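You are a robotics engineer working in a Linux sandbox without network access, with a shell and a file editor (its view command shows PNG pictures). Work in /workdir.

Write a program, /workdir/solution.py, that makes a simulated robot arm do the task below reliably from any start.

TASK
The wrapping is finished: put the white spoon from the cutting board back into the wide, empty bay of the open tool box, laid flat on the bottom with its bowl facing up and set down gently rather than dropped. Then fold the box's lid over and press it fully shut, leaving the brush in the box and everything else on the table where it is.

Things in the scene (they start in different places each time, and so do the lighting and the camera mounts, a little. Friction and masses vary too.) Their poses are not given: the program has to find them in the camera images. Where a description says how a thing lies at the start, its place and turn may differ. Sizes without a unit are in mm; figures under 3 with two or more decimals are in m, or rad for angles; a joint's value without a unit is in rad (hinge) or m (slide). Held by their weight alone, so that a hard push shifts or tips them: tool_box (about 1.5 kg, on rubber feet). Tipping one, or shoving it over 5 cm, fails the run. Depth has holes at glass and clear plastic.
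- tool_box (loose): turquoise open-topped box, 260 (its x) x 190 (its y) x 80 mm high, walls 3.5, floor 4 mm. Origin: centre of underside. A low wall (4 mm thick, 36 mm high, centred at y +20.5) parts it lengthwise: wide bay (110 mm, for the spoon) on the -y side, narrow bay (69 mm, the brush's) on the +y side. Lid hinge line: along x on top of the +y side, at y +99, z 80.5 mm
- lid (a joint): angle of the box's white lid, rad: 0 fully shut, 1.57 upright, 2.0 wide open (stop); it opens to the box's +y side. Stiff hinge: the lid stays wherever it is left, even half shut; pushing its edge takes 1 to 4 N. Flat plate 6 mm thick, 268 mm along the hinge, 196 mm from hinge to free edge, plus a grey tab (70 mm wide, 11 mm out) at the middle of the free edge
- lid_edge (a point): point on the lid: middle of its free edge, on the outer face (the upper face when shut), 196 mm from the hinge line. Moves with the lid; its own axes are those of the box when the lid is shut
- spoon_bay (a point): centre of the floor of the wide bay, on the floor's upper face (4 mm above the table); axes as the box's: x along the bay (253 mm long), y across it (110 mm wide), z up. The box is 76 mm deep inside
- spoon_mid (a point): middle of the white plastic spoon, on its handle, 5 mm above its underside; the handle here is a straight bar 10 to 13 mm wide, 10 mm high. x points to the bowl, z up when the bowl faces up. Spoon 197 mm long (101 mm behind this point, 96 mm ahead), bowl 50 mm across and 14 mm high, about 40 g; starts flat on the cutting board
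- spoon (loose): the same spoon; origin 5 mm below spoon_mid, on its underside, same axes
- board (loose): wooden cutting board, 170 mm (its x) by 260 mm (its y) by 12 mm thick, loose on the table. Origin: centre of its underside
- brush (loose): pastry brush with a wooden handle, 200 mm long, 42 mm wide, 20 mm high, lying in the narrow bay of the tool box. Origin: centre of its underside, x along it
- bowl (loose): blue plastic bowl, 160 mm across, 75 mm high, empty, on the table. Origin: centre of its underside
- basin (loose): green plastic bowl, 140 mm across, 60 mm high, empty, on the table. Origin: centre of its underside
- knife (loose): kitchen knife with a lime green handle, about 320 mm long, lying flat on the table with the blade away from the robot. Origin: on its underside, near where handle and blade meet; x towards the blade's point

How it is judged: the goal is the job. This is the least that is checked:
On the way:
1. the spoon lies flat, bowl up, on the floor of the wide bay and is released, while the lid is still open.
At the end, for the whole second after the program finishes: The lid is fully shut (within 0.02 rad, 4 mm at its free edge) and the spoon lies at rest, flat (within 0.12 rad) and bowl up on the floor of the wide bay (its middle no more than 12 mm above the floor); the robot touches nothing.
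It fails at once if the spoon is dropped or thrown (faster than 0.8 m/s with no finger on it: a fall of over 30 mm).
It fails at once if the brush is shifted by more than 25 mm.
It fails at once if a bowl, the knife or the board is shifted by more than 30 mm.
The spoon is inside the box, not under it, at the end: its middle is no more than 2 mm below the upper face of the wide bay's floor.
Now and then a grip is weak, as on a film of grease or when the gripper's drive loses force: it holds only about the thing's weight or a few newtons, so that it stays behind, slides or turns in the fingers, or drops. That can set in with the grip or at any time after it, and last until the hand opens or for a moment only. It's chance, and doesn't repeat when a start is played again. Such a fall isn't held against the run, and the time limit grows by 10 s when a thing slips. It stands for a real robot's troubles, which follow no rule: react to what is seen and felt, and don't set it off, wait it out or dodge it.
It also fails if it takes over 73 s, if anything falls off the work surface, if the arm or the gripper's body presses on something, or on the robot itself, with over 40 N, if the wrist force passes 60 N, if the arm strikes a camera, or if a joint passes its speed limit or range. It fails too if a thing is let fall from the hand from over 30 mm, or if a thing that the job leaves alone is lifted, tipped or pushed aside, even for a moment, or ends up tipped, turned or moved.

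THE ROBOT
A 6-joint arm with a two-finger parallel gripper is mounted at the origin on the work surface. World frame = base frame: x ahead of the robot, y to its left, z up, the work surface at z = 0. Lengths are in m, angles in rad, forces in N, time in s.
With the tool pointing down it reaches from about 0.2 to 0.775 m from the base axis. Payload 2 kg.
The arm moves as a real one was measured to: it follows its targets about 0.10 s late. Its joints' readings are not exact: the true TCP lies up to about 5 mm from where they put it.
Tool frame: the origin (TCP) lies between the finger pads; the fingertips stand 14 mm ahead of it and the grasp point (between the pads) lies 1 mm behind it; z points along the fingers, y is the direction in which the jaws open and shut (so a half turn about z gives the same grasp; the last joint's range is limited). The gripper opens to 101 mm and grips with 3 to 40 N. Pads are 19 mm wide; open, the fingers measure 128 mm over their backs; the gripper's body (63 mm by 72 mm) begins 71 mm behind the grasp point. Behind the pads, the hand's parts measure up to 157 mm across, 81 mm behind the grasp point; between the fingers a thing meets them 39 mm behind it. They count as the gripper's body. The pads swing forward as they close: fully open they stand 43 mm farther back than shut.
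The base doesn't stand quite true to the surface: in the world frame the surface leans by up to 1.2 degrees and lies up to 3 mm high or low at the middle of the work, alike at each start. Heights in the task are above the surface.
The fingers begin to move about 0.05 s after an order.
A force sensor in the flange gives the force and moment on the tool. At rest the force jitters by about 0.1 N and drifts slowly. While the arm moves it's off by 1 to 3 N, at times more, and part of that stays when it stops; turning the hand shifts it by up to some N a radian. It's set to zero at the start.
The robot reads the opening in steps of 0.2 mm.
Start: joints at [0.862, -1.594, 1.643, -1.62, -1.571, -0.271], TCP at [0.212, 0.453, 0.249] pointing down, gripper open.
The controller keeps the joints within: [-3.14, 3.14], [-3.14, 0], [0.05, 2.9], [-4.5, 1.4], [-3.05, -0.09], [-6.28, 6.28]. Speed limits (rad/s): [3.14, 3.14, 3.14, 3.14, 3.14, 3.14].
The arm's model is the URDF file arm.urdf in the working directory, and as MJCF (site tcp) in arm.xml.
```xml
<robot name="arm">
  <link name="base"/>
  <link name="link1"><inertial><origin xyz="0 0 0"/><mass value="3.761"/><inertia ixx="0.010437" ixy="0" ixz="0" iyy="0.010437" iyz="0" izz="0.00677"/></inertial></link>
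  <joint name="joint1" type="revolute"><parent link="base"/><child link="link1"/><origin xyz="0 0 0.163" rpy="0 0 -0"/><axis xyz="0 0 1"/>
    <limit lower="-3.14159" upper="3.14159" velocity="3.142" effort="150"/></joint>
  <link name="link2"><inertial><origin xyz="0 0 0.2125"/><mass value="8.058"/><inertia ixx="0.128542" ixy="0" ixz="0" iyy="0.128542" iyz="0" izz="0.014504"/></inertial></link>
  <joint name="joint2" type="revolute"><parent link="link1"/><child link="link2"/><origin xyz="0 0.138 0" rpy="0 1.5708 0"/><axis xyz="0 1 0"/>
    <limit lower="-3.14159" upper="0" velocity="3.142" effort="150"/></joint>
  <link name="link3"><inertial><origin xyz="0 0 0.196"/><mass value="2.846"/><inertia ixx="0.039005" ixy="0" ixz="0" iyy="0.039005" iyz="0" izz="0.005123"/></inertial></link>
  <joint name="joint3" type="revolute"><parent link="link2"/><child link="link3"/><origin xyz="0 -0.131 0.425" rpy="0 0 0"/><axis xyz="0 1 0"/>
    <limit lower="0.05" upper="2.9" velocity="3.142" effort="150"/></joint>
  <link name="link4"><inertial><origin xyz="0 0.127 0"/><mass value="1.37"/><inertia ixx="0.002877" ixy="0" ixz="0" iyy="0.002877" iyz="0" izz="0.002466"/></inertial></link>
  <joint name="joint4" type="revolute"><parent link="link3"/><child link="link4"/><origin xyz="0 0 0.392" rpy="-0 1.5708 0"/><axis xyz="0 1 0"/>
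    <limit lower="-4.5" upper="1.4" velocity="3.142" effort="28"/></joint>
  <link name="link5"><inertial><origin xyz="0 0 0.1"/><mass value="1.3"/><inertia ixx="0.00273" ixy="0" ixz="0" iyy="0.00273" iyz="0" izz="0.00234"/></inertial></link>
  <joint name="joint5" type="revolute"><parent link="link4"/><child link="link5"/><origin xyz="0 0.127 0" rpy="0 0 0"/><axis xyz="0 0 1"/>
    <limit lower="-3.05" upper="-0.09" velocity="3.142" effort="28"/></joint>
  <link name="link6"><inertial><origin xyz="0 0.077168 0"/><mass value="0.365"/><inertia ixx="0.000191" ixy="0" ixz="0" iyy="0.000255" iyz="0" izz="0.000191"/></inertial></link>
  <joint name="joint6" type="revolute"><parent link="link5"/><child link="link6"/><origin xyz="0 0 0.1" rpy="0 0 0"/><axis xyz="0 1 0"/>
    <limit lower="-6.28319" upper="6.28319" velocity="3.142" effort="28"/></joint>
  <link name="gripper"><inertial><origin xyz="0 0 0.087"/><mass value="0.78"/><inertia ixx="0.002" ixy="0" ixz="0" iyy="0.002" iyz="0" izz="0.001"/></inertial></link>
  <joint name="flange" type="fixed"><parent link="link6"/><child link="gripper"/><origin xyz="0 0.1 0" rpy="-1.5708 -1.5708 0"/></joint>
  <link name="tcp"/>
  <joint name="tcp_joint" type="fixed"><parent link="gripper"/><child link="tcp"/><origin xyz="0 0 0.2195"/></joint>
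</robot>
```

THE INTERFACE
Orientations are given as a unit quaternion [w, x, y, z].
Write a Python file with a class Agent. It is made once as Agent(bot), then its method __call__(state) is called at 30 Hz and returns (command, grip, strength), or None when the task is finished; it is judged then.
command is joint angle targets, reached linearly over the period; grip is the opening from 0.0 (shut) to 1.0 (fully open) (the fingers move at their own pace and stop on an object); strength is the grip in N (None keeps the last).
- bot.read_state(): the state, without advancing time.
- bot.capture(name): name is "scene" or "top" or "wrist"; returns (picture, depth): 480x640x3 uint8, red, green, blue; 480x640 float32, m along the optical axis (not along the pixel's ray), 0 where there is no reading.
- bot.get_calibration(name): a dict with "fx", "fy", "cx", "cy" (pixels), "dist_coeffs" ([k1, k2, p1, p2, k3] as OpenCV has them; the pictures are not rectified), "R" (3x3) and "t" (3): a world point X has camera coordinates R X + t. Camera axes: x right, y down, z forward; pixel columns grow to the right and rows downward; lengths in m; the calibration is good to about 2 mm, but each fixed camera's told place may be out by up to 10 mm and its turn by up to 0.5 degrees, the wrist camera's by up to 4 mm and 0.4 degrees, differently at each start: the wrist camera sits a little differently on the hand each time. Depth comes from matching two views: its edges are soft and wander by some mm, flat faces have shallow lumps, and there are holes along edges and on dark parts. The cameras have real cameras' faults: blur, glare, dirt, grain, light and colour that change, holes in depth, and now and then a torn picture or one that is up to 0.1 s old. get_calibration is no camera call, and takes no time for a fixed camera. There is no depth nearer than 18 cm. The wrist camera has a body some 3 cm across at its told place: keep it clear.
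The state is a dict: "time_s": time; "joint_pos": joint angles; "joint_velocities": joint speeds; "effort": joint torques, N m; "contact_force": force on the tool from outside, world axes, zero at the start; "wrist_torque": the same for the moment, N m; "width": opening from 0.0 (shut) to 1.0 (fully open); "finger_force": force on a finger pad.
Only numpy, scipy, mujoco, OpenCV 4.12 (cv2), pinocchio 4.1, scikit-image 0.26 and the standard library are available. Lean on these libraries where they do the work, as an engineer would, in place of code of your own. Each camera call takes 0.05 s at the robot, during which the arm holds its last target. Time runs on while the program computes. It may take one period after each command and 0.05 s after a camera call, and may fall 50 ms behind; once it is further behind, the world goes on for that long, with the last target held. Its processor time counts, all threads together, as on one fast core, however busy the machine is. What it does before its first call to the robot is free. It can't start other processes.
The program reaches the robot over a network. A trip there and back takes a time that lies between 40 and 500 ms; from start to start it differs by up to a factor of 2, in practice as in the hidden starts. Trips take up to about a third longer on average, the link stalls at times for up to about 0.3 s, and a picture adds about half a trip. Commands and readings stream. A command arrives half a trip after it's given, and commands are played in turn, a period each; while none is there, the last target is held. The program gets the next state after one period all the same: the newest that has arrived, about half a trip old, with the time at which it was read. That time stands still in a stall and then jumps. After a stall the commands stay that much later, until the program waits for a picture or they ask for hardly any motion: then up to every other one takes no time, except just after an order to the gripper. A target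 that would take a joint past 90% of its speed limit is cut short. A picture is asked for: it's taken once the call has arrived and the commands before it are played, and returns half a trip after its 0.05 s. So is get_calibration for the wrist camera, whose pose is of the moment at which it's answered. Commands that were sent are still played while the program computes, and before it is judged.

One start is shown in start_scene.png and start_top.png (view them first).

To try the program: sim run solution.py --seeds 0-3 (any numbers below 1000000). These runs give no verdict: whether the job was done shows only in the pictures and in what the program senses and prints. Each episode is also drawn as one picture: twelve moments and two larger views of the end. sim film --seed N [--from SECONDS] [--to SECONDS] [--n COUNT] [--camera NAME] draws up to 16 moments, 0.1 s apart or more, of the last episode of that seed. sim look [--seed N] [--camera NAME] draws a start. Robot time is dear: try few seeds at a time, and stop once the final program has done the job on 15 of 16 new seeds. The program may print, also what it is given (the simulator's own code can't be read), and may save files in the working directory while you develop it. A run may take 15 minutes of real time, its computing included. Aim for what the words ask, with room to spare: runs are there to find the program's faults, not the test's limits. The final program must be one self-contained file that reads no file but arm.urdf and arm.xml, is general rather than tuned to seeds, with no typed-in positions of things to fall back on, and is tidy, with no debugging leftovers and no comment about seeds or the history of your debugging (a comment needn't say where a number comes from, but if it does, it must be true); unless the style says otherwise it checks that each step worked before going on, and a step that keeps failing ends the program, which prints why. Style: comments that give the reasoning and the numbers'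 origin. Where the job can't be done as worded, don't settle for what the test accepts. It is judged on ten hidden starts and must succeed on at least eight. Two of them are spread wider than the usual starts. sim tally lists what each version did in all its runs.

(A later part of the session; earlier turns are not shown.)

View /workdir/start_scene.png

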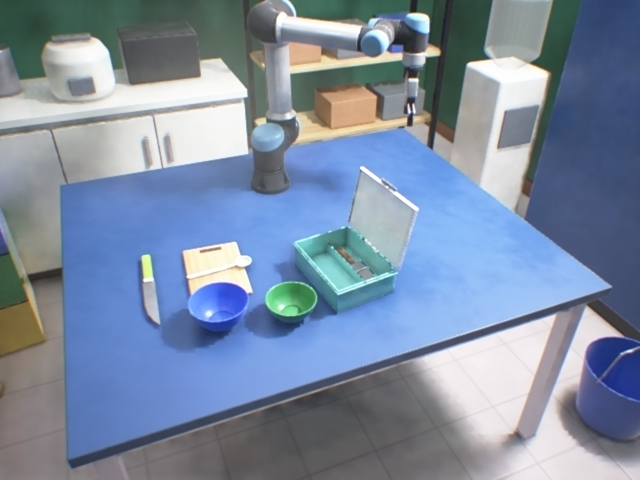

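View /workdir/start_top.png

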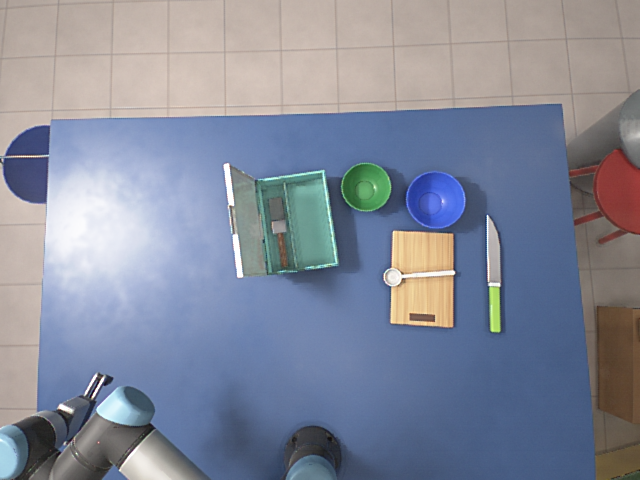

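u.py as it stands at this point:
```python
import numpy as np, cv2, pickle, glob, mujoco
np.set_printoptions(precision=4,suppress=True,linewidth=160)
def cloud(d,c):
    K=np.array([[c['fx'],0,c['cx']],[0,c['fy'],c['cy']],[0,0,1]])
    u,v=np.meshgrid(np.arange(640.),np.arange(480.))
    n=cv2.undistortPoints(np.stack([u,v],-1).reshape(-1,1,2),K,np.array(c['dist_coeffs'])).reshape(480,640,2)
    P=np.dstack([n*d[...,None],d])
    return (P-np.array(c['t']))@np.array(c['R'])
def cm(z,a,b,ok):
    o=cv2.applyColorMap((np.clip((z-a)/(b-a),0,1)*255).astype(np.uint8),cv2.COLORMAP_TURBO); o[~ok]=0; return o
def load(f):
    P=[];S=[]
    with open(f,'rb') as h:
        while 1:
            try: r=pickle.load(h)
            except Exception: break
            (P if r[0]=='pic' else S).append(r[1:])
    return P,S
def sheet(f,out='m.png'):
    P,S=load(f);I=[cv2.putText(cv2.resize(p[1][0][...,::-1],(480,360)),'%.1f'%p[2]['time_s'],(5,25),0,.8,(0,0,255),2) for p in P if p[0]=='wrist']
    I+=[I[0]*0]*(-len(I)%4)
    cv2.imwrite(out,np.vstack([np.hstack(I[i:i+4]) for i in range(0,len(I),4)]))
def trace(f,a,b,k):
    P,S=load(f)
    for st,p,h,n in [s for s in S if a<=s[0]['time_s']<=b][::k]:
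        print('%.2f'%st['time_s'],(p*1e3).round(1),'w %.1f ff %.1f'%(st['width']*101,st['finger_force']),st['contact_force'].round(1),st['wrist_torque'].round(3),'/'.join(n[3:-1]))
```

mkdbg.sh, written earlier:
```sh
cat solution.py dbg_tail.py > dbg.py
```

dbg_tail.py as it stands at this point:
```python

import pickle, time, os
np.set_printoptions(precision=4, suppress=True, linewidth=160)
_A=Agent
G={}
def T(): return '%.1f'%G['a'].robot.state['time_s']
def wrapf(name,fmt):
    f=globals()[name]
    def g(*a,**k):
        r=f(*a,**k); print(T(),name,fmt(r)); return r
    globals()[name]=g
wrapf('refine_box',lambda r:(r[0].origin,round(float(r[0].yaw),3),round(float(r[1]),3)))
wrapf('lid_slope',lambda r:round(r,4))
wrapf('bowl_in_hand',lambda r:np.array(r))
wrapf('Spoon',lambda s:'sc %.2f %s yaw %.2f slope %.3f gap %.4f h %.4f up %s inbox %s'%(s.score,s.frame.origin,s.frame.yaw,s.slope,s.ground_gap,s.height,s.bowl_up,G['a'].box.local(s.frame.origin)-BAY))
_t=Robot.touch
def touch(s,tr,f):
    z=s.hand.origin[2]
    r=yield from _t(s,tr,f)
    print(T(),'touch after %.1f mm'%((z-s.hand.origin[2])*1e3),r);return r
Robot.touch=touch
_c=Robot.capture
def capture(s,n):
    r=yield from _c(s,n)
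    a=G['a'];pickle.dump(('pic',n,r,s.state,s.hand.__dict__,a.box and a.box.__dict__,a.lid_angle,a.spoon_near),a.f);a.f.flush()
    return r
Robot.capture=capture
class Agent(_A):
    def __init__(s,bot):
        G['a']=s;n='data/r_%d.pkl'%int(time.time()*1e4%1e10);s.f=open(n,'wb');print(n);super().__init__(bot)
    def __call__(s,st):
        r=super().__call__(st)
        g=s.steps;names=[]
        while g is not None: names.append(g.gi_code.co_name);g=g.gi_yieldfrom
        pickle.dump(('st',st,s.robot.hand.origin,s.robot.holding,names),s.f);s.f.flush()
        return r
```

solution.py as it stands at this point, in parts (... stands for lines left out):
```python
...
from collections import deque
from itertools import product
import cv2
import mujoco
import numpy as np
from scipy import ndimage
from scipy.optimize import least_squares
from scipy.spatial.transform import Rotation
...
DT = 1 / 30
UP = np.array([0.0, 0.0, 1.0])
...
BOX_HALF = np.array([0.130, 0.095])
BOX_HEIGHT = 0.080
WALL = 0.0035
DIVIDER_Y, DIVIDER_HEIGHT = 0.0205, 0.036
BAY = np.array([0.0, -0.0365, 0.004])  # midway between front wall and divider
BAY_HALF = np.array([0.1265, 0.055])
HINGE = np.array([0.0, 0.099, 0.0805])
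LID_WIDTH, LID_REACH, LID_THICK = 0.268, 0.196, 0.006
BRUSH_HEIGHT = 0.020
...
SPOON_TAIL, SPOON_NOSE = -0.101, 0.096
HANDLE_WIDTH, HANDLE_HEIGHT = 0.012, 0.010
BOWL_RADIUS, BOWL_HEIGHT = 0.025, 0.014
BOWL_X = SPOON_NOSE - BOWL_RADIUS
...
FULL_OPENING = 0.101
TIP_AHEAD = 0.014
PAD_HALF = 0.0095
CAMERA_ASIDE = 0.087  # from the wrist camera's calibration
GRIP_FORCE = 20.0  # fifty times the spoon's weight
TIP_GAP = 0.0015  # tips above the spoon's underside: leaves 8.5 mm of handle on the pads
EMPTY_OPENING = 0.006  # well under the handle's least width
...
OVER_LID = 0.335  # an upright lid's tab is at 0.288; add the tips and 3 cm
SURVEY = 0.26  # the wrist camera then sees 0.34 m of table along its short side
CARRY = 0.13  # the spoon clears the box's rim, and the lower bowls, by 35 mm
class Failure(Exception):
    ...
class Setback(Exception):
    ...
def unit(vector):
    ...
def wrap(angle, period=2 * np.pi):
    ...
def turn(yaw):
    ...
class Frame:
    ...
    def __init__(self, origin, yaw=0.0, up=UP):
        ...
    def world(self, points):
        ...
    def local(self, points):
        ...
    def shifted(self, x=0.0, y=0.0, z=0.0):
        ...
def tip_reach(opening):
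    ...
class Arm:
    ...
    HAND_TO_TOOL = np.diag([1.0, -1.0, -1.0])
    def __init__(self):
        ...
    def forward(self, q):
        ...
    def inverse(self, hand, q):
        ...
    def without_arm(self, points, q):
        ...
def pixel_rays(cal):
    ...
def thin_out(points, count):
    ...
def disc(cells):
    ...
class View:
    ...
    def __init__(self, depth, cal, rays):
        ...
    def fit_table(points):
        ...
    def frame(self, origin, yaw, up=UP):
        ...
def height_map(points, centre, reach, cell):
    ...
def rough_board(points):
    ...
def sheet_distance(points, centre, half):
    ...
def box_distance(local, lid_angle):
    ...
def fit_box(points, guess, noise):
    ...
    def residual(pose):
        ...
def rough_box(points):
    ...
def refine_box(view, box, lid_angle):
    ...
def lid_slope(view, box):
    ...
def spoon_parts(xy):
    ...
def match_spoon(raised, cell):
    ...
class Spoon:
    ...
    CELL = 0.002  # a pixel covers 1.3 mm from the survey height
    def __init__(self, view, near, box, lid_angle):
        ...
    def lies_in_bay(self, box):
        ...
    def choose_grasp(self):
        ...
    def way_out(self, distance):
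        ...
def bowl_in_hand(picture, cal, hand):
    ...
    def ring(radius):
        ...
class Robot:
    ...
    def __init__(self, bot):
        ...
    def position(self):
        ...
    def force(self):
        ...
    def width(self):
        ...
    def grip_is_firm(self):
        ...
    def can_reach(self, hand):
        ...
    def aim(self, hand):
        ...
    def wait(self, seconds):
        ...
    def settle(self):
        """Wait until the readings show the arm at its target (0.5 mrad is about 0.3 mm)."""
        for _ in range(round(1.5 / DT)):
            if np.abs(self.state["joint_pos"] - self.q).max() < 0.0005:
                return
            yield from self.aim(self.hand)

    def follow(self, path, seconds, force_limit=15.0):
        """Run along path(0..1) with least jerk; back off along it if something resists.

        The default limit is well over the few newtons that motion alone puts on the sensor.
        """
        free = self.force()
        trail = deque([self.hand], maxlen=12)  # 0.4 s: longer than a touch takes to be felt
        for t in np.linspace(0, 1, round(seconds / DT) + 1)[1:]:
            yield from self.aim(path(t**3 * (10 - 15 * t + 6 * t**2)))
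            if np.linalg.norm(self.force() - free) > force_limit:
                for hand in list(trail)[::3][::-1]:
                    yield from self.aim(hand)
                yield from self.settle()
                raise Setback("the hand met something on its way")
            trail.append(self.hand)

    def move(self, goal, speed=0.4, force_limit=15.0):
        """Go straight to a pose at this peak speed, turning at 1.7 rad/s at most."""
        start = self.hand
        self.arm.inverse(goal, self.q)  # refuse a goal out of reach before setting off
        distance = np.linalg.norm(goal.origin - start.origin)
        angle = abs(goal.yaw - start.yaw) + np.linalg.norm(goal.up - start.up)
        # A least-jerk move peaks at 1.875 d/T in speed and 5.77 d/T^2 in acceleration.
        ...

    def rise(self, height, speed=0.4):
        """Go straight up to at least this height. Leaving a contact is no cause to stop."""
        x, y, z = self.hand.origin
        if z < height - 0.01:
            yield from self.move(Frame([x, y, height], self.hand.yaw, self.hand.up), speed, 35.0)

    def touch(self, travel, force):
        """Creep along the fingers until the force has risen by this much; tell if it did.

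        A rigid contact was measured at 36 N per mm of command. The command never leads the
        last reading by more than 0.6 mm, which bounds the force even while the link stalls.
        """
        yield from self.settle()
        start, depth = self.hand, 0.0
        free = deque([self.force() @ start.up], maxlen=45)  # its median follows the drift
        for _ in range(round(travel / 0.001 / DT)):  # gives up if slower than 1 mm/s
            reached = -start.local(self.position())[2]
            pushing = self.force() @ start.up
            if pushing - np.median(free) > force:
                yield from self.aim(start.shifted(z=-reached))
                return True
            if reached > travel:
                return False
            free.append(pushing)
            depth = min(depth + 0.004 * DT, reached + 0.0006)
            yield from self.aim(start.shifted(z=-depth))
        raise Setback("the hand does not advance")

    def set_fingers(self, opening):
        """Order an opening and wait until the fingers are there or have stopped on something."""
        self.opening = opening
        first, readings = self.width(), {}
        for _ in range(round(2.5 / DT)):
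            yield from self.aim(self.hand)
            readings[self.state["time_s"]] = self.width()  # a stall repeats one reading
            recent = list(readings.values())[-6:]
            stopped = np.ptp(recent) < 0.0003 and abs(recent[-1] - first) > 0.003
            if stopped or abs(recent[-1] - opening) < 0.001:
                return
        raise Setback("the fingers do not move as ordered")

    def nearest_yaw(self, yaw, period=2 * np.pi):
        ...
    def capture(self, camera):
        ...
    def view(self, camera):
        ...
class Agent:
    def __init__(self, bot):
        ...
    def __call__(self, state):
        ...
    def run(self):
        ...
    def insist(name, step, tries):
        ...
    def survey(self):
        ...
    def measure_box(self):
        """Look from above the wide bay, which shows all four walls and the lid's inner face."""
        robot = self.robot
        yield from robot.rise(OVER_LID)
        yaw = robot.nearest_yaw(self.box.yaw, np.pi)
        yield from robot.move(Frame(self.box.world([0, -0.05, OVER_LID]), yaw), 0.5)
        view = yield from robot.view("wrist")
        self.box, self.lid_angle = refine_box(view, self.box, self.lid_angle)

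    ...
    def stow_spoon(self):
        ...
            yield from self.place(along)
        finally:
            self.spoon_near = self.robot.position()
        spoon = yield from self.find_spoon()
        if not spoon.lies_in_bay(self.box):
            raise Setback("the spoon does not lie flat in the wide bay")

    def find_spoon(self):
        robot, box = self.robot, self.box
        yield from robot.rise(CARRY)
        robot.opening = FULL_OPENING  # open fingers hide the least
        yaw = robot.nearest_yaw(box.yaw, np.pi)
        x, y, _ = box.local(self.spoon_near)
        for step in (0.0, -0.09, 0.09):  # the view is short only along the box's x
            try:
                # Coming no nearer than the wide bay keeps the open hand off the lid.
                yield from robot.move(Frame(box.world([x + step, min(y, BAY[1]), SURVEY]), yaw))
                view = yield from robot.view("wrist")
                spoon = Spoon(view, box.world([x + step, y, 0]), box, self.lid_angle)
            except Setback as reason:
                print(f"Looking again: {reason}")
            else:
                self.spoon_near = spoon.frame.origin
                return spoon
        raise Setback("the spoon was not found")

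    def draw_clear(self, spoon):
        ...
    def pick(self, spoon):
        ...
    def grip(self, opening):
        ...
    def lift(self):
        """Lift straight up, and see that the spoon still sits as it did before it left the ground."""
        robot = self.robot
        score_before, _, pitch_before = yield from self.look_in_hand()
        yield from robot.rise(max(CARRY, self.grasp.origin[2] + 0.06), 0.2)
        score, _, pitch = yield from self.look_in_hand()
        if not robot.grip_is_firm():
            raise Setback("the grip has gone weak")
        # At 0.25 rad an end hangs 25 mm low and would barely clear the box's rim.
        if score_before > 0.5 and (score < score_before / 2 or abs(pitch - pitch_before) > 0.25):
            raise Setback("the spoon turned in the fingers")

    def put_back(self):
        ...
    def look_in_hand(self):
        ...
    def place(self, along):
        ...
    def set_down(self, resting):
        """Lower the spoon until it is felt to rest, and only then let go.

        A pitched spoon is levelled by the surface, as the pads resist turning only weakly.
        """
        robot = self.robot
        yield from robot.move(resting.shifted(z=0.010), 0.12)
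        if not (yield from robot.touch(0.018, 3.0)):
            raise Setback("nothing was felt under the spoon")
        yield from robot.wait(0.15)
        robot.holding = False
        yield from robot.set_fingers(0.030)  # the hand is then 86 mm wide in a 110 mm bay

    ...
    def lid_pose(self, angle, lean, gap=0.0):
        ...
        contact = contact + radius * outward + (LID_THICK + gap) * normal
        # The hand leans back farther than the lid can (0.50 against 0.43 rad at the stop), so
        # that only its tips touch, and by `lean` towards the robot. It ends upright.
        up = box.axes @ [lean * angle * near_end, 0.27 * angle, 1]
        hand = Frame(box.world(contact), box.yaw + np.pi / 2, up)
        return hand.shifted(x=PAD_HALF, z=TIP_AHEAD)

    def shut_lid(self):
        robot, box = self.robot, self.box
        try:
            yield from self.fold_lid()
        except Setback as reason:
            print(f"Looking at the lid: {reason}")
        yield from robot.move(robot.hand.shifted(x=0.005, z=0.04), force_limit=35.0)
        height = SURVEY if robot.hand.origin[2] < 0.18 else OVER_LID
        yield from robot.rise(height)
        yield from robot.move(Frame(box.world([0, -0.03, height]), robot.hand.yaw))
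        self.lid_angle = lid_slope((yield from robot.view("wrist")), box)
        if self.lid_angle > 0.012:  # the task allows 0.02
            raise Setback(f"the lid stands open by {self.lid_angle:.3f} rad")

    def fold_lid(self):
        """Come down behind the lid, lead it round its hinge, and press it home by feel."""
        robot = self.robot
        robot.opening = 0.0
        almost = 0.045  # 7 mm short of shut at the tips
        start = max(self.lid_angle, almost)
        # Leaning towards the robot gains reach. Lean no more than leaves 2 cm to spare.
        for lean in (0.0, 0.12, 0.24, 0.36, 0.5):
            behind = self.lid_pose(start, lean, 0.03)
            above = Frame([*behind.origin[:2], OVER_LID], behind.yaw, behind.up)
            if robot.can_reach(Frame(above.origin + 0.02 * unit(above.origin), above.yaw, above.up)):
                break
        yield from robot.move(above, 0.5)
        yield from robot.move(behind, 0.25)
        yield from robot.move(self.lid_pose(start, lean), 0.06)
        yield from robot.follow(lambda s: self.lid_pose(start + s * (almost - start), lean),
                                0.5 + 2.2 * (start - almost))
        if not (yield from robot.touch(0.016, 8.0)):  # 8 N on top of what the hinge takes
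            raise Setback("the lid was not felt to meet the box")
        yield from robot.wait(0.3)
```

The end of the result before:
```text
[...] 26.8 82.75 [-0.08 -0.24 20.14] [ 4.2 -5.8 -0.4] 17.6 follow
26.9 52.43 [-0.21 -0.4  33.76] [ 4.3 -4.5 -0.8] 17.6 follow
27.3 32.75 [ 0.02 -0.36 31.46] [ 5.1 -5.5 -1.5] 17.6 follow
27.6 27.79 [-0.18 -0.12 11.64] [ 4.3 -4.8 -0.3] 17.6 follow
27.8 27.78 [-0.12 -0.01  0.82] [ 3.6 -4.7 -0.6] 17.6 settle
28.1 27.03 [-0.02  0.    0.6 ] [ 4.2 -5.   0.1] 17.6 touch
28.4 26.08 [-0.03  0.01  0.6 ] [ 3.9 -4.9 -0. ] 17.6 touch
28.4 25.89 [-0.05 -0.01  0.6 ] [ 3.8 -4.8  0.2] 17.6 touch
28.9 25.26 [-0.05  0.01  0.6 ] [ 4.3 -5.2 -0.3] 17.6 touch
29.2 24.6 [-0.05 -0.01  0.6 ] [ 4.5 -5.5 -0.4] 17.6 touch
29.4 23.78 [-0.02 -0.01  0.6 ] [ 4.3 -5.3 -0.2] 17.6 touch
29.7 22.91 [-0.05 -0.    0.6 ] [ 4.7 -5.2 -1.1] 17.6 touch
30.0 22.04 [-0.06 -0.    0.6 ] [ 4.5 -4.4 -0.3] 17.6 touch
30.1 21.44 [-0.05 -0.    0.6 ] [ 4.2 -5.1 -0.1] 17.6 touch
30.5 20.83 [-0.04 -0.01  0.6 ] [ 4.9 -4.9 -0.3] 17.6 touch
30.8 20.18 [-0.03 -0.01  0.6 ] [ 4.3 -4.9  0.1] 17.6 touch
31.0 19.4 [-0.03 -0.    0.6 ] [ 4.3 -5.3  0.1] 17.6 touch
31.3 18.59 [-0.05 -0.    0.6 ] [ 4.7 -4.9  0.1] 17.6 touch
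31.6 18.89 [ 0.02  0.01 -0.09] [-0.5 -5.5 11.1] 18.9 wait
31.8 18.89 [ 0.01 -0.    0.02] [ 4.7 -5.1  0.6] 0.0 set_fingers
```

```bash
cd /workdir; python3 - <<'E'
s=open('solution.py').read()
def R(a,b):
    global s
    assert s.count(a)==1,a
    s=s.replace(a,b)
i=s.index("    def touch(");j=s.index("    def set_fingers")
s=s[:i]+'''    def touch(self, travel, force, lead=0.0006):
        """Creep along the fingers until something is met, and stay there; tell if it was.

        A rigid contact near the base was measured at 36 N per mm of command. The command
        is never more than `lead` ahead of the last reading, which bounds the force even
        while the link stalls. Far out the arm is softer (15 N per mm) and may come to rest
        before the force has risen by `force`, so a standstill counts as contact too.
        """
        yield from self.settle()
        start, depth = self.hand, 0.0
        free = deque([self.force() @ start.up], maxlen=45)  # its median follows the drift
        farthest, advanced_at = 0.0, self.state["time_s"]
        while (reached := -start.local(self.position())[2]) < travel:
            if reached > farthest + 0.0002:
                farthest, advanced_at = reached, self.state["time_s"]
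            standstill = self.state["time_s"] - advanced_at > 1.2  # four times a link stall
            pushing = self.force() @ start.up
            if standstill or pushing - np.median(free) > force:
                yield from self.aim(start.shifted(z=-reached))
                return True
            free.append(pushing)
            depth = min(depth + 0.004 * DT, reached + lead)
            yield from self.aim(start.shifted(z=-depth))
        return False

'''+s[j:]
R("""        if not (yield from robot.touch(0.016, 8.0)):  # 8 N on top of what the hinge takes
""","""        # Press with 7 N on top of what the hinge takes, which needs a longer lead.
        if not (yield from robot.touch(0.016, 7.0, lead=0.0009)):
""")
open('solution.py','w').write(s)
E
sh mkdbg.sh; (cat dbg.py; cat <<'E'
_B=Agent
class Agent(_B):
    n=0
    def place(s,a):
        b=s.box
        if s.n==0: s.box=b.shifted(y=-.091,z=-.004)
        s.n=1
        try: yield from super().place(a)
        finally: s.box=b
    def set_down(s,r):
        if s.n==1 and not hasattr(s,'d'):
            s.d=1
            yield from s.robot.move(r.shifted(z=.06));yield from s.robot.settle()
            s.robot.holding=False
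            yield from s.robot.set_fingers(.016)
        else: yield from super().set_down(r)
E
) > injD.py; sim run injD.py --seeds 9 | tee o.txt;  python3 -c "
from u import *; import re
sheet(re.search('data/\S+',open('o.txt').read())[0])
for f in sorted(glob.glob('data/r_*')):
  P,S=load(f);m=0;prev=None
  for st,p,h,n in S:
    if n!=prev: f0=st['contact_force'];prev=n
    if 'follow' in n and st['finger_force'] in (0,) : m=max(m,np.linalg.norm(st['contact_force']-f0))
  print(round(m,1),end=' ')
"
```

View /workdir/m.png

```text
seed 9: stopped at 56.03 s: the program stopped with an error, or used up its computing time (56.03 s, 2.49 s of it while the program computed)
  peaks (forces smoothed over 0.04 s; joint_speed as a share of its limit): {'wrist_N': 8.0, 'joint_speed': 0.54}
  printed:
    Traceback (most recent call last):
      File "/workdir/injD.py", line 898, in __call__
        r=super().__call__(st)
      File "/workdir/injD.py", line 617, in __call__
        next(self.steps)
        ~~~~^^^^^^^^^^^^
      File "/workdir/injD.py", line 630, in run
        yield from self.insist("shutting the lid", self.shut_lid, 3)
      File "/workdir/injD.py", line 637, in insist
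        return (yield from step())
                ^^^^^^^^^^^^^^^^^
      File "/workdir/injD.py", line 835, in shut_lid
        yield from self.fold_lid()
      File "/workdir/injD.py", line 864, in fold_lid
        if not (yield from robot.touch(0.016, 7.0, lead=0.0009)):
                           ~~~~~~~~~~~^^^^^^^^^^^^^^^^^^^^^^^^^
    TypeError: touch() got an unexpected keyword argument 'lead'
    data/r_2190308857.pkl
    3.1 refine_box (array([0.599 , 0.1882, 0.0026]), 0.094, 1.596)
    5.1 Spoon sc 0.99 [ 0.4764 -0.1905  0.0112] yaw 0.93 slope 0.010 gap 0.0014 h 0.0127 up True inbox [-0.1575 -0.329   0.0077]
    11.7 touch after 12.9 mm True
    12.7 bowl_in_hand [0.9588 0.062  0.1   ]
    14.2 bowl_in_hand [0.9166 0.062  0.05  ]
    16.1 bowl_in_hand [0.9951 0.062  0.05  ]
    18.9 Spoon sc 0.96 [0.6128 0.0659 0.0027] yaw 0.06 slope 0.015 gap 0.0011 h 0.0001 up True inbox [ 0.0022 -0.0866 -0.0035]
    Setback while putting the spoon away: the spoon does not lie flat in the wide bay
    20.0 Spoon sc 0.92 [0.6116 0.0662 0.0026] yaw 0.06 slope 0.010 gap 0.0011 h 0.0002 up True inbox [ 0.0011 -0.0862 -0.0036]
    27.3 touch after 13.0 mm True
    Setback while putting the spoon away: the spoon had to be drawn clear first
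    31.1 Spoon sc 1.00 [0.6505 0.0229 0.0032] yaw 5.94 slope 0.018 gap 0.0009 h 0.0004 up True inbox [ 0.0358 -0.1329 -0.0034]
    35.8 touch after 6.2 mm True
    36.9 bowl_in_hand [0.9999 0.062  0.05  ]
    38.4 bowl_in_hand [0.9998 0.062  0.05  ]
    39.7 bowl_in_hand [0.9701 0.062  0.05  ]
    44.2 touch after 8.9 mm True
    46.5 Spoon sc 1.00 [0.6023 0.149  0.0073] yaw 0.10 slope 0.008 gap 0.0009 h 0.0039 up True inbox [-0.0003 -0.0028  0.0009]
    48.3 refine_box (array([0.5988, 0.1882, 0.0024]), 0.095, 1.595)
seed 9 drawn, picture: /workdir/pics/film_19_9.png
1 run
6.7 6.7 5.6 5.7 6.3 7.5 6.0 6.8 8.5 8.3 9.8 13.3 7.8 
<string>:3: SyntaxWarning: invalid escape sequence '\S'
```

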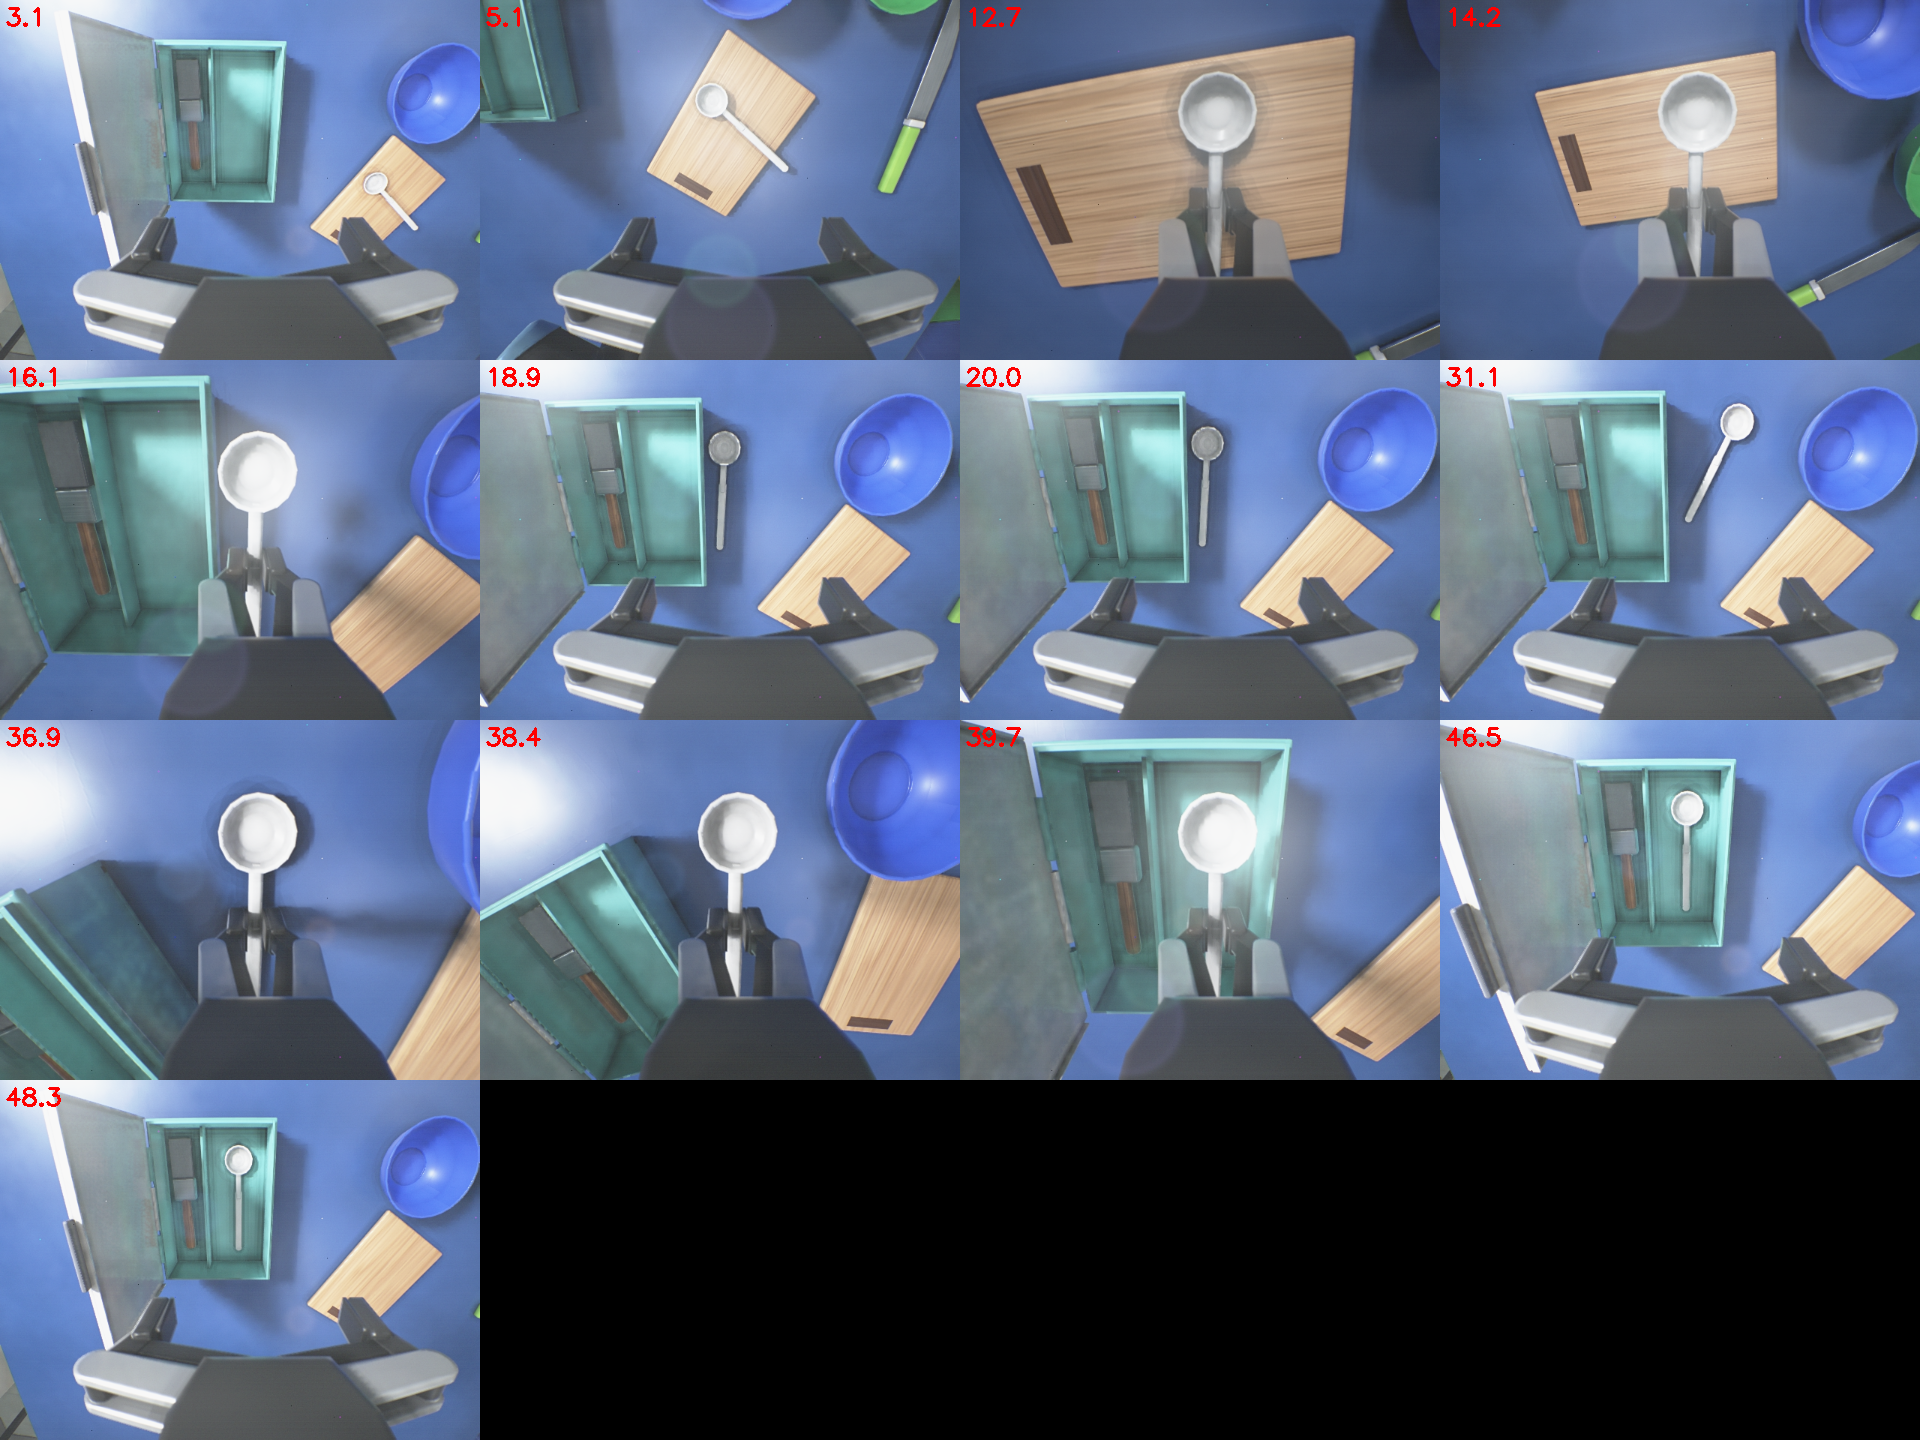

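```bash
cd /workdir; sed -i 's/def touch(s,tr,f):/def touch(s,tr,f,**k):/; s/_t(s,tr,f)/_t(s,tr,f,**k)/' dbg_tail.py
python3 - <<'E'
s=open('solution.py').read()
def R(a,b):
    global s
    assert s.count(a)==1,a
    s=s.replace(a,b)
R('''seconds, force_limit=15.0):
        """Run along path(0..1) with least jerk; back off along it if something resists.

        The default limit is well over the few newtons that motion alone puts on the sensor.
        """''','''seconds, force_limit):
        """Run along path(0..1) with least jerk; back off along it if something resists."""''')
R('''force_limit=15.0):
        """Go straight to a pose at this peak speed, turning at 1.7 rad/s at most."""''','''force_limit=18.0):
        """Go straight to a pose at this peak speed, turning at 1.7 rad/s at most.

        Fast motion alone was measured to change the force reading by up to 10 N.
        """''')
R("""        yield from robot.follow(lambda s: self.lid_pose""","""        # The hinge takes 5 N at most at this radius; three times that means a jam.
        yield from robot.follow(lambda s: self.lid_pose""")
R("2.2 * (start - almost))","2.2 * (start - almost), 15.0)")
R('"""Lift straight up, and see that the spoon still sits as it did before it left the ground."""','"""Lift straight up, and see that the spoon still sits in the hand as it did."""')
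R("""            if robot.can_reach(Frame(above.origin + 0.02 * unit(above.origin), above.yaw, above.up)):
""","""            farther = above.origin + 0.02 * unit(above.origin)
            if robot.can_reach(Frame(farther, above.yaw, above.up)):
""")
R("""    def shut_lid(self):
""",'''    def shut_lid(self):
        """Fold the lid, then measure it. A further try starts from the measured angle."""
''')
R("""        height = SURVEY if""","""        # A hand that stopped high up has left the lid high up too.
        height = SURVEY if""")
R("""    def find_spoon(self):
""",'''    def find_spoon(self):
        """Look where the spoon was last known to be, then to either side of that."""
''')
R("which shows all four walls and the lid's inner face","which shows the walls and the lid's inner face")
R("the hand is then 86 mm wide","the hand is then about 86 mm wide")
open('solution.py','w').write(s)
E
sh mkdbg.sh; awk 'length>100{print FILENAME":"FNR}' solution.py; sed -n '/^class Agent/,$p' solution.py; sim run dbg.py --seeds 8-10
```

```text
class Agent:
    def __init__(self, bot):
        self.robot = Robot(bot)
        self.box = self.lid_angle = None
        self.spoon_near = None  # where to look for the spoon
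        self.grasp = None  # the hand's pose when it last took the spoon
        self.height_error = None  # felt height less seen height, once something was touched
        self.steps = self.run()

    def __call__(self, state):
        self.robot.state = state
        try:
            next(self.steps)
        except StopIteration:
            return None
        except Failure as reason:
            print(f"Stopped: {reason}")
            return None
        return self.robot.q, self.robot.opening / FULL_OPENING, GRIP_FORCE

    def run(self):
        yield from self.insist("finding box and board", self.survey, 3)
        yield from self.insist("measuring the box", self.measure_box, 3)
        yield from self.insist("putting the spoon away", self.stow_spoon, 4)
        yield from self.insist("measuring the box", self.measure_box, 3)
        yield from self.insist("shutting the lid", self.shut_lid, 3)
        print("Done: the spoon lies in the wide bay and the lid is shut.")

    @staticmethod
    def insist(name, step, tries):
        for _ in range(tries):
            try:
                return (yield from step())
            except Setback as reason:
                print(f"Setback while {name}: {reason}")
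        raise Failure(f"{name} failed {tries} times")

    def survey(self):
        """Both fixed cameras are used for the box, as either may see the lid edge-on."""
        robot = self.robot
        top = yield from robot.view("top")
        scene = yield from robot.view("scene")
        points = np.vstack([top.points, scene.points])
        points = points[(points[:, 2] > DIVIDER_HEIGHT + 0.01) & (points[:, 2] < 0.30)]
        self.box, self.lid_angle = rough_box(robot.arm.without_arm(points, robot.q))
        self.spoon_near = rough_board(top.points)

    def measure_box(self):
        """Look from above the wide bay, which shows the walls and the lid's inner face."""
        robot = self.robot
        yield from robot.rise(OVER_LID)
        yaw = robot.nearest_yaw(self.box.yaw, np.pi)
        yield from robot.move(Frame(self.box.world([0, -0.05, OVER_LID]), yaw), 0.5)
        view = yield from robot.view("wrist")
        self.box, self.lid_angle = refine_box(view, self.box, self.lid_angle)

    # The spoon

    def stow_spoon(self):
        """Every try begins with a look, so it copes with wherever a slip left the spoon."""
        if self.robot.holding:
            yield from self.put_back()
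        spoon = yield from self.find_spoon()
        if spoon.lies_in_bay(self.box):
            return
        if not spoon.bowl_up:
            raise Setback("the spoon lies bowl down, and the program cannot turn it over")
        if spoon.choose_grasp() is None:
            yield from self.draw_clear(spoon)
            raise Setback("the spoon had to be drawn clear first")
        try:
            along = yield from self.pick(spoon)
            yield from self.place(along)
        finally:
            self.spoon_near = self.robot.position()
        spoon = yield from self.find_spoon()
        if not spoon.lies_in_bay(self.box):
            raise Setback("the spoon does not lie flat in the wide bay")

    def find_spoon(self):
        """Look where the spoon was last known to be, then to either side of that."""
        robot, box = self.robot, self.box
        yield from robot.rise(CARRY)
        robot.opening = FULL_OPENING  # open fingers hide the least
        yaw = robot.nearest_yaw(box.yaw, np.pi)
        x, y, _ = box.local(self.spoon_near)
        for step in (0.0, -0.09, 0.09):  # the view is short only along the box's x
            try:
                # Coming no nearer than the wide bay keeps the open hand off the lid.
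                yield from robot.move(Frame(box.world([x + step, min(y, BAY[1]), SURVEY]), yaw))
                view = yield from robot.view("wrist")
                spoon = Spoon(view, box.world([x + step, y, 0]), box, self.lid_angle)
            except Setback as reason:
                print(f"Looking again: {reason}")
            else:
                self.spoon_near = spoon.frame.origin
                return spoon
        raise Setback("the spoon was not found")

    def draw_clear(self, spoon):
        """Hook the shut tips into the bowl of a spoon that fell against something, and pull."""
        robot = self.robot
        distance = 0.08  # the handle's middle follows by about half, the hand's half width
        heading = spoon.frame.yaw + spoon.way_out(distance)
        robot.opening = 0.0
        height = BOWL_HEIGHT + TIP_AHEAD + (self.height_error or 0.0)
        # The hand's narrow side faces what the spoon lies against.
        rim = Frame(spoon.frame.world([BOWL_X, 0, height]), robot.nearest_yaw(heading),
                    spoon.frame.up)
        yield from robot.move(rim.shifted(z=0.10))
        yield from robot.move(rim.shifted(z=0.004), 0.15)
        yield from robot.touch(BOWL_HEIGHT + 0.004, 2.5)
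        yield from robot.move(robot.hand.shifted(z=TIP_GAP))
        yield from robot.settle()
        yield from robot.move(robot.hand.shifted(x=distance), 0.12, 6.0)

    def pick(self, spoon):
        """Take the handle with the bowl on the camera's side; returns where along it."""
        robot = self.robot
        along, opening, step = spoon.choose_grasp()
        robot.opening = opening
        # In this pose the open tips are level with the spoon's underside, as it was seen.
        level = Frame(spoon.frame.world([along, 0, tip_reach(opening)]),
                      robot.nearest_yaw(spoon.frame.yaw), spoon.frame.up)
        yield from robot.move(level.shifted(z=0.10))
        if self.height_error is None:
            # Camera and joints may be out by 9 mm together, as much as the handle is high,
            # so the tips feel for the board on both sides of it.
            yield from robot.move(level.shifted(z=step + 0.010), 0.15)
            if not (yield from robot.touch(step + 0.022, 2.5)):
                raise Setback("the fingers felt no board beside the spoon")
            self.height_error = level.local(robot.hand.origin)[2]
        else:
            # A fallen spoon may lean on something, with only air for the tips to meet.
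            yield from robot.move(level.shifted(z=self.height_error + step + 0.005), 0.15)
            yield from robot.touch(step + 0.007, 2.5)
        swing = tip_reach(HANDLE_WIDTH) - tip_reach(opening)
        self.grasp = robot.hand.shifted(z=swing + TIP_GAP)
        yield from robot.move(self.grasp, 0.08)
        yield from robot.settle()
        yield from self.grip(opening)
        yield from self.lift()
        return along

    def grip(self, opening):
        """Shut the fingers; if the handle is not felt firmly between them, take a new grip."""
        robot = self.robot
        for _ in range(2):
            yield from robot.set_fingers(0.0)
            if EMPTY_OPENING < robot.width() < HANDLE_WIDTH + 0.005 and robot.grip_is_firm():
                robot.holding = True
                return
            print(f"Poor grip: {robot.width() * 1000:.0f} mm, {robot.state['finger_force']:.0f} N")
            yield from robot.set_fingers(opening)
        raise Setback("the fingers get no firm grip on the handle")

    def lift(self):
        """Lift straight up, and see that the spoon still sits in the hand as it did."""
        robot = self.robot
        score_before, _, pitch_before = yield from self.look_in_hand()
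        yield from robot.rise(max(CARRY, self.grasp.origin[2] + 0.06), 0.2)
        score, _, pitch = yield from self.look_in_hand()
        if not robot.grip_is_firm():
            raise Setback("the grip has gone weak")
        # At 0.25 rad an end hangs 25 mm low and would barely clear the box's rim.
        if score_before > 0.5 and (score < score_before / 2 or abs(pitch - pitch_before) > 0.25):
            raise Setback("the spoon turned in the fingers")

    def put_back(self):
        """Return a spoon that is badly held to where it was taken from."""
        robot = self.robot
        yield from robot.rise(CARRY, 0.2)
        above = [*self.grasp.origin[:2], robot.hand.origin[2]]
        try:
            yield from robot.move(Frame(above, self.grasp.yaw, self.grasp.up), 0.35)
            yield from self.set_down(self.grasp)
        finally:
            self.spoon_near = robot.position()

    def look_in_hand(self):
        picture, _, cal = yield from self.robot.capture("wrist")
        return bowl_in_hand(picture, cal, self.robot.hand)

    def place(self, along):
        """Centre the spoon in the bay, which leaves 28 mm at each end and 30 mm at each side."""
        robot, box = self.robot, self.box
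        yaw = robot.nearest_yaw(box.yaw, np.pi)
        height = tip_reach(HANDLE_WIDTH) + TIP_GAP + (self.height_error or 0.0)
        centred = Frame(box.world(BAY + height * UP), yaw, box.up)
        yield from robot.move(centred.shifted(x=along, z=CARRY - BAY[2] - TIP_AHEAD), 0.35)
        score, reach, _ = yield from self.look_in_hand()
        if score > 0.5:  # allow for any sliding on the way
            along = BOWL_X - reach
            yield from robot.move(centred.shifted(x=along, z=CARRY - BAY[2] - TIP_AHEAD))
        yield from self.set_down(centred.shifted(x=along))

    def set_down(self, resting):
        """Lower the spoon until it is felt to rest, and only then let go.

        A pitched spoon is levelled by the surface, as the pads resist turning only weakly.
        """
        robot = self.robot
        yield from robot.move(resting.shifted(z=0.010), 0.12)
        if not (yield from robot.touch(0.018, 3.0)):
            raise Setback("nothing was felt under the spoon")
        yield from robot.wait(0.15)
        robot.holding = False
        yield from robot.set_fingers(0.030)  # the hand is then about 86 mm wide in a 110 mm bay

    # The lid

    def lid_pose(self, angle, lean, gap=0.0):
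        """The pose in which the shut fingertips stand `gap` off the lid's outer face."""
        box = self.box
        near_end = -np.sign(box.axes[:, 0] @ box.origin)
        outward = np.array([0, -np.cos(angle), np.sin(angle)])
        normal = np.array([0, np.sin(angle), np.cos(angle)])
        # Push near the free edge, where it takes least force, and beside the tab. The tips
        # creep towards the hinge, so that their friction holds the box down, not up.
        radius = 0.160 + 0.010 * angle
        contact = HINGE + [0.065 * near_end, 0, self.height_error or 0.0]
        contact = contact + radius * outward + (LID_THICK + gap) * normal
        # The hand leans back farther than the lid can (0.50 against 0.43 rad at the stop), so
        # that only its tips touch, and by `lean` towards the robot. It ends upright.
        up = box.axes @ [lean * angle * near_end, 0.27 * angle, 1]
        hand = Frame(box.world(contact), box.yaw + np.pi / 2, up)
        return hand.shifted(x=PAD_HALF, z=TIP_AHEAD)

    def shut_lid(self):
        """Fold the lid, then measure it. A further try starts from the measured angle."""
        robot, box = self.robot, self.box
        try:
            yield from self.fold_lid()
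        except Setback as reason:
            print(f"Looking at the lid: {reason}")
        yield from robot.move(robot.hand.shifted(x=0.005, z=0.04), force_limit=35.0)
        # A hand that stopped high up has left the lid high up too.
        height = SURVEY if robot.hand.origin[2] < 0.18 else OVER_LID
        yield from robot.rise(height)
        yield from robot.move(Frame(box.world([0, -0.03, height]), robot.hand.yaw))
        self.lid_angle = lid_slope((yield from robot.view("wrist")), box)
        if self.lid_angle > 0.012:  # the task allows 0.02
            raise Setback(f"the lid stands open by {self.lid_angle:.3f} rad")

    def fold_lid(self):
        """Come down behind the lid, lead it round its hinge, and press it home by feel."""
        robot = self.robot
        robot.opening = 0.0
        almost = 0.045  # 7 mm short of shut at the tips
        start = max(self.lid_angle, almost)
        # Leaning towards the robot gains reach. Lean no more than leaves 2 cm to spare.
        for lean in (0.0, 0.12, 0.24, 0.36, 0.5):
            behind = self.lid_pose(start, lean, 0.03)
            above = Frame([*behind.origin[:2], OVER_LID], behind.yaw, behind.up)
            farther = above.origin + 0.02 * unit(above.origin)
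            if robot.can_reach(Frame(farther, above.yaw, above.up)):
                break
        yield from robot.move(above, 0.5)
        yield from robot.move(behind, 0.25)
        yield from robot.move(self.lid_pose(start, lean), 0.06)
        # The hinge takes 5 N at most at this radius; three times that means a jam.
        yield from robot.follow(lambda s: self.lid_pose(start + s * (almost - start), lean),
                                0.5 + 2.2 * (start - almost), 15.0)
        # Press with 7 N on top of what the hinge takes, which needs a longer lead.
        if not (yield from robot.touch(0.016, 7.0, lead=0.0009)):
            raise Setback("the lid was not felt to meet the box")
        yield from robot.wait(0.3)
seed 8: ran (41.62 s, 1.18 s of it while the program computed)
  peaks (forces smoothed over 0.04 s; joint_speed as a share of its limit): {'wrist_N': 15.11, 'joint_speed': 0.35}
  printed:
    data/r_2190985935.pkl
    3.2 refine_box (array([0.4913, 0.1555, 0.0022]), 0.098, 1.618)
    5.6 Spoon sc 0.99 [ 0.3985 -0.2977  0.0104] yaw 0.06 slope 0.009 gap 0.0012 h 0.0127 up True inbox [-0.1365 -0.4055  0.0055]
    13.1 touch after 13.8 mm True
    14.2 bowl_in_hand [0.9939 0.0635 0.05  ]
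    15.7 bowl_in_hand [0.9853 0.0635 0.05  ]
    18.6 bowl_in_hand [0.9908 0.062  0.1   ]
    23.5 touch after 9.1 mm True
    25.8 Spoon sc 1.00 [0.4949 0.1187 0.0069] yaw 0.10 slope 0.014 gap 0.0013 h 0.0041 up True inbox [-0.     -0.0005  0.0008]
    27.6 refine_box (array([0.4908, 0.1549, 0.0021]), 0.098, 1.62)
    37.7 touch after 7.2 mm True
    40.1 lid_slope -0.0007
    Done: the spoon lies in the wide bay and the lid is shut.
seed 9: ran (38.65 s, 1.16 s of it while the program computed)
  peaks (forces smoothed over 0.04 s; joint_speed as a share of its limit): {'wrist_N': 12.01, 'joint_speed': 0.53}
  printed:
    data/r_2190985946.pkl
    3.1 refine_box (array([0.599 , 0.1882, 0.0026]), 0.094, 1.596)
    5.2 Spoon sc 0.99 [ 0.4766 -0.1906  0.0114] yaw 0.92 slope 0.010 gap 0.0015 h 0.0129 up True inbox [-0.1573 -0.3291  0.0079]
    11.7 touch after 12.9 mm True
    12.7 bowl_in_hand [0.9628 0.062  0.05  ]
    14.2 bowl_in_hand [0.9305 0.062  0.05  ]
    16.5 bowl_in_hand [0.9728 0.062  0.05  ]
    20.9 touch after 8.6 mm True
    23.2 Spoon sc 1.00 [0.6043 0.1489 0.0076] yaw 0.10 slope 0.013 gap 0.0011 h 0.0043 up True inbox [ 0.0017 -0.0031  0.0011]
    25.0 refine_box (array([0.5989, 0.1881, 0.0024]), 0.097, 1.596)
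    34.6 touch after 6.2 mm True
    37.2 lid_slope -0.0011
    Done: the spoon lies in the wide bay and the lid is shut.
seed 10: ran (39.37 s, 1.22 s of it while the program computed)
  peaks (forces smoothed over 0.04 s; joint_speed as a share of its limit): {'wrist_N': 13.2, 'joint_speed': 0.59}
  printed:
    data/r_2190987175.pkl
    3.1 refine_box (array([ 0.5436,  0.1578, -0.0009]), -0.155, 1.715)
    5.0 Spoon sc 1.00 [ 0.6054 -0.1866  0.0104] yaw 1.46 slope 0.010 gap 0.0012 h 0.0130 up True inbox [ 0.1143 -0.2941  0.0098]
    12.1 touch after 10.3 mm True
    13.3 bowl_in_hand [0.9981 0.0545 0.15  ]
    14.8 bowl_in_hand [0.9923 0.0545 0.15  ]
    16.9 bowl_in_hand [0.999  0.0545 0.15  ]
    21.4 touch after 8.8 mm True
    23.7 Spoon sc 0.98 [0.5368 0.1183 0.0036] yaw 3.00 slope 0.015 gap 0.0011 h 0.0042 up True inbox [-0.0006 -0.0036  0.0009]
    25.5 refine_box (array([ 0.5481,  0.1499, -0.0014]), -0.155, 1.717)
    35.5 touch after 6.3 mm True
    37.9 lid_slope 0.0001
    Done: the spoon lies in the wide bay and the lid is shut.
seed 8 drawn, picture: /workdir/pics/film_22_8.png
seed 9 drawn, picture: /workdir/pics/film_22_9.png
seed 10 drawn, picture: /workdir/pics/film_22_10.png
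3 run
```

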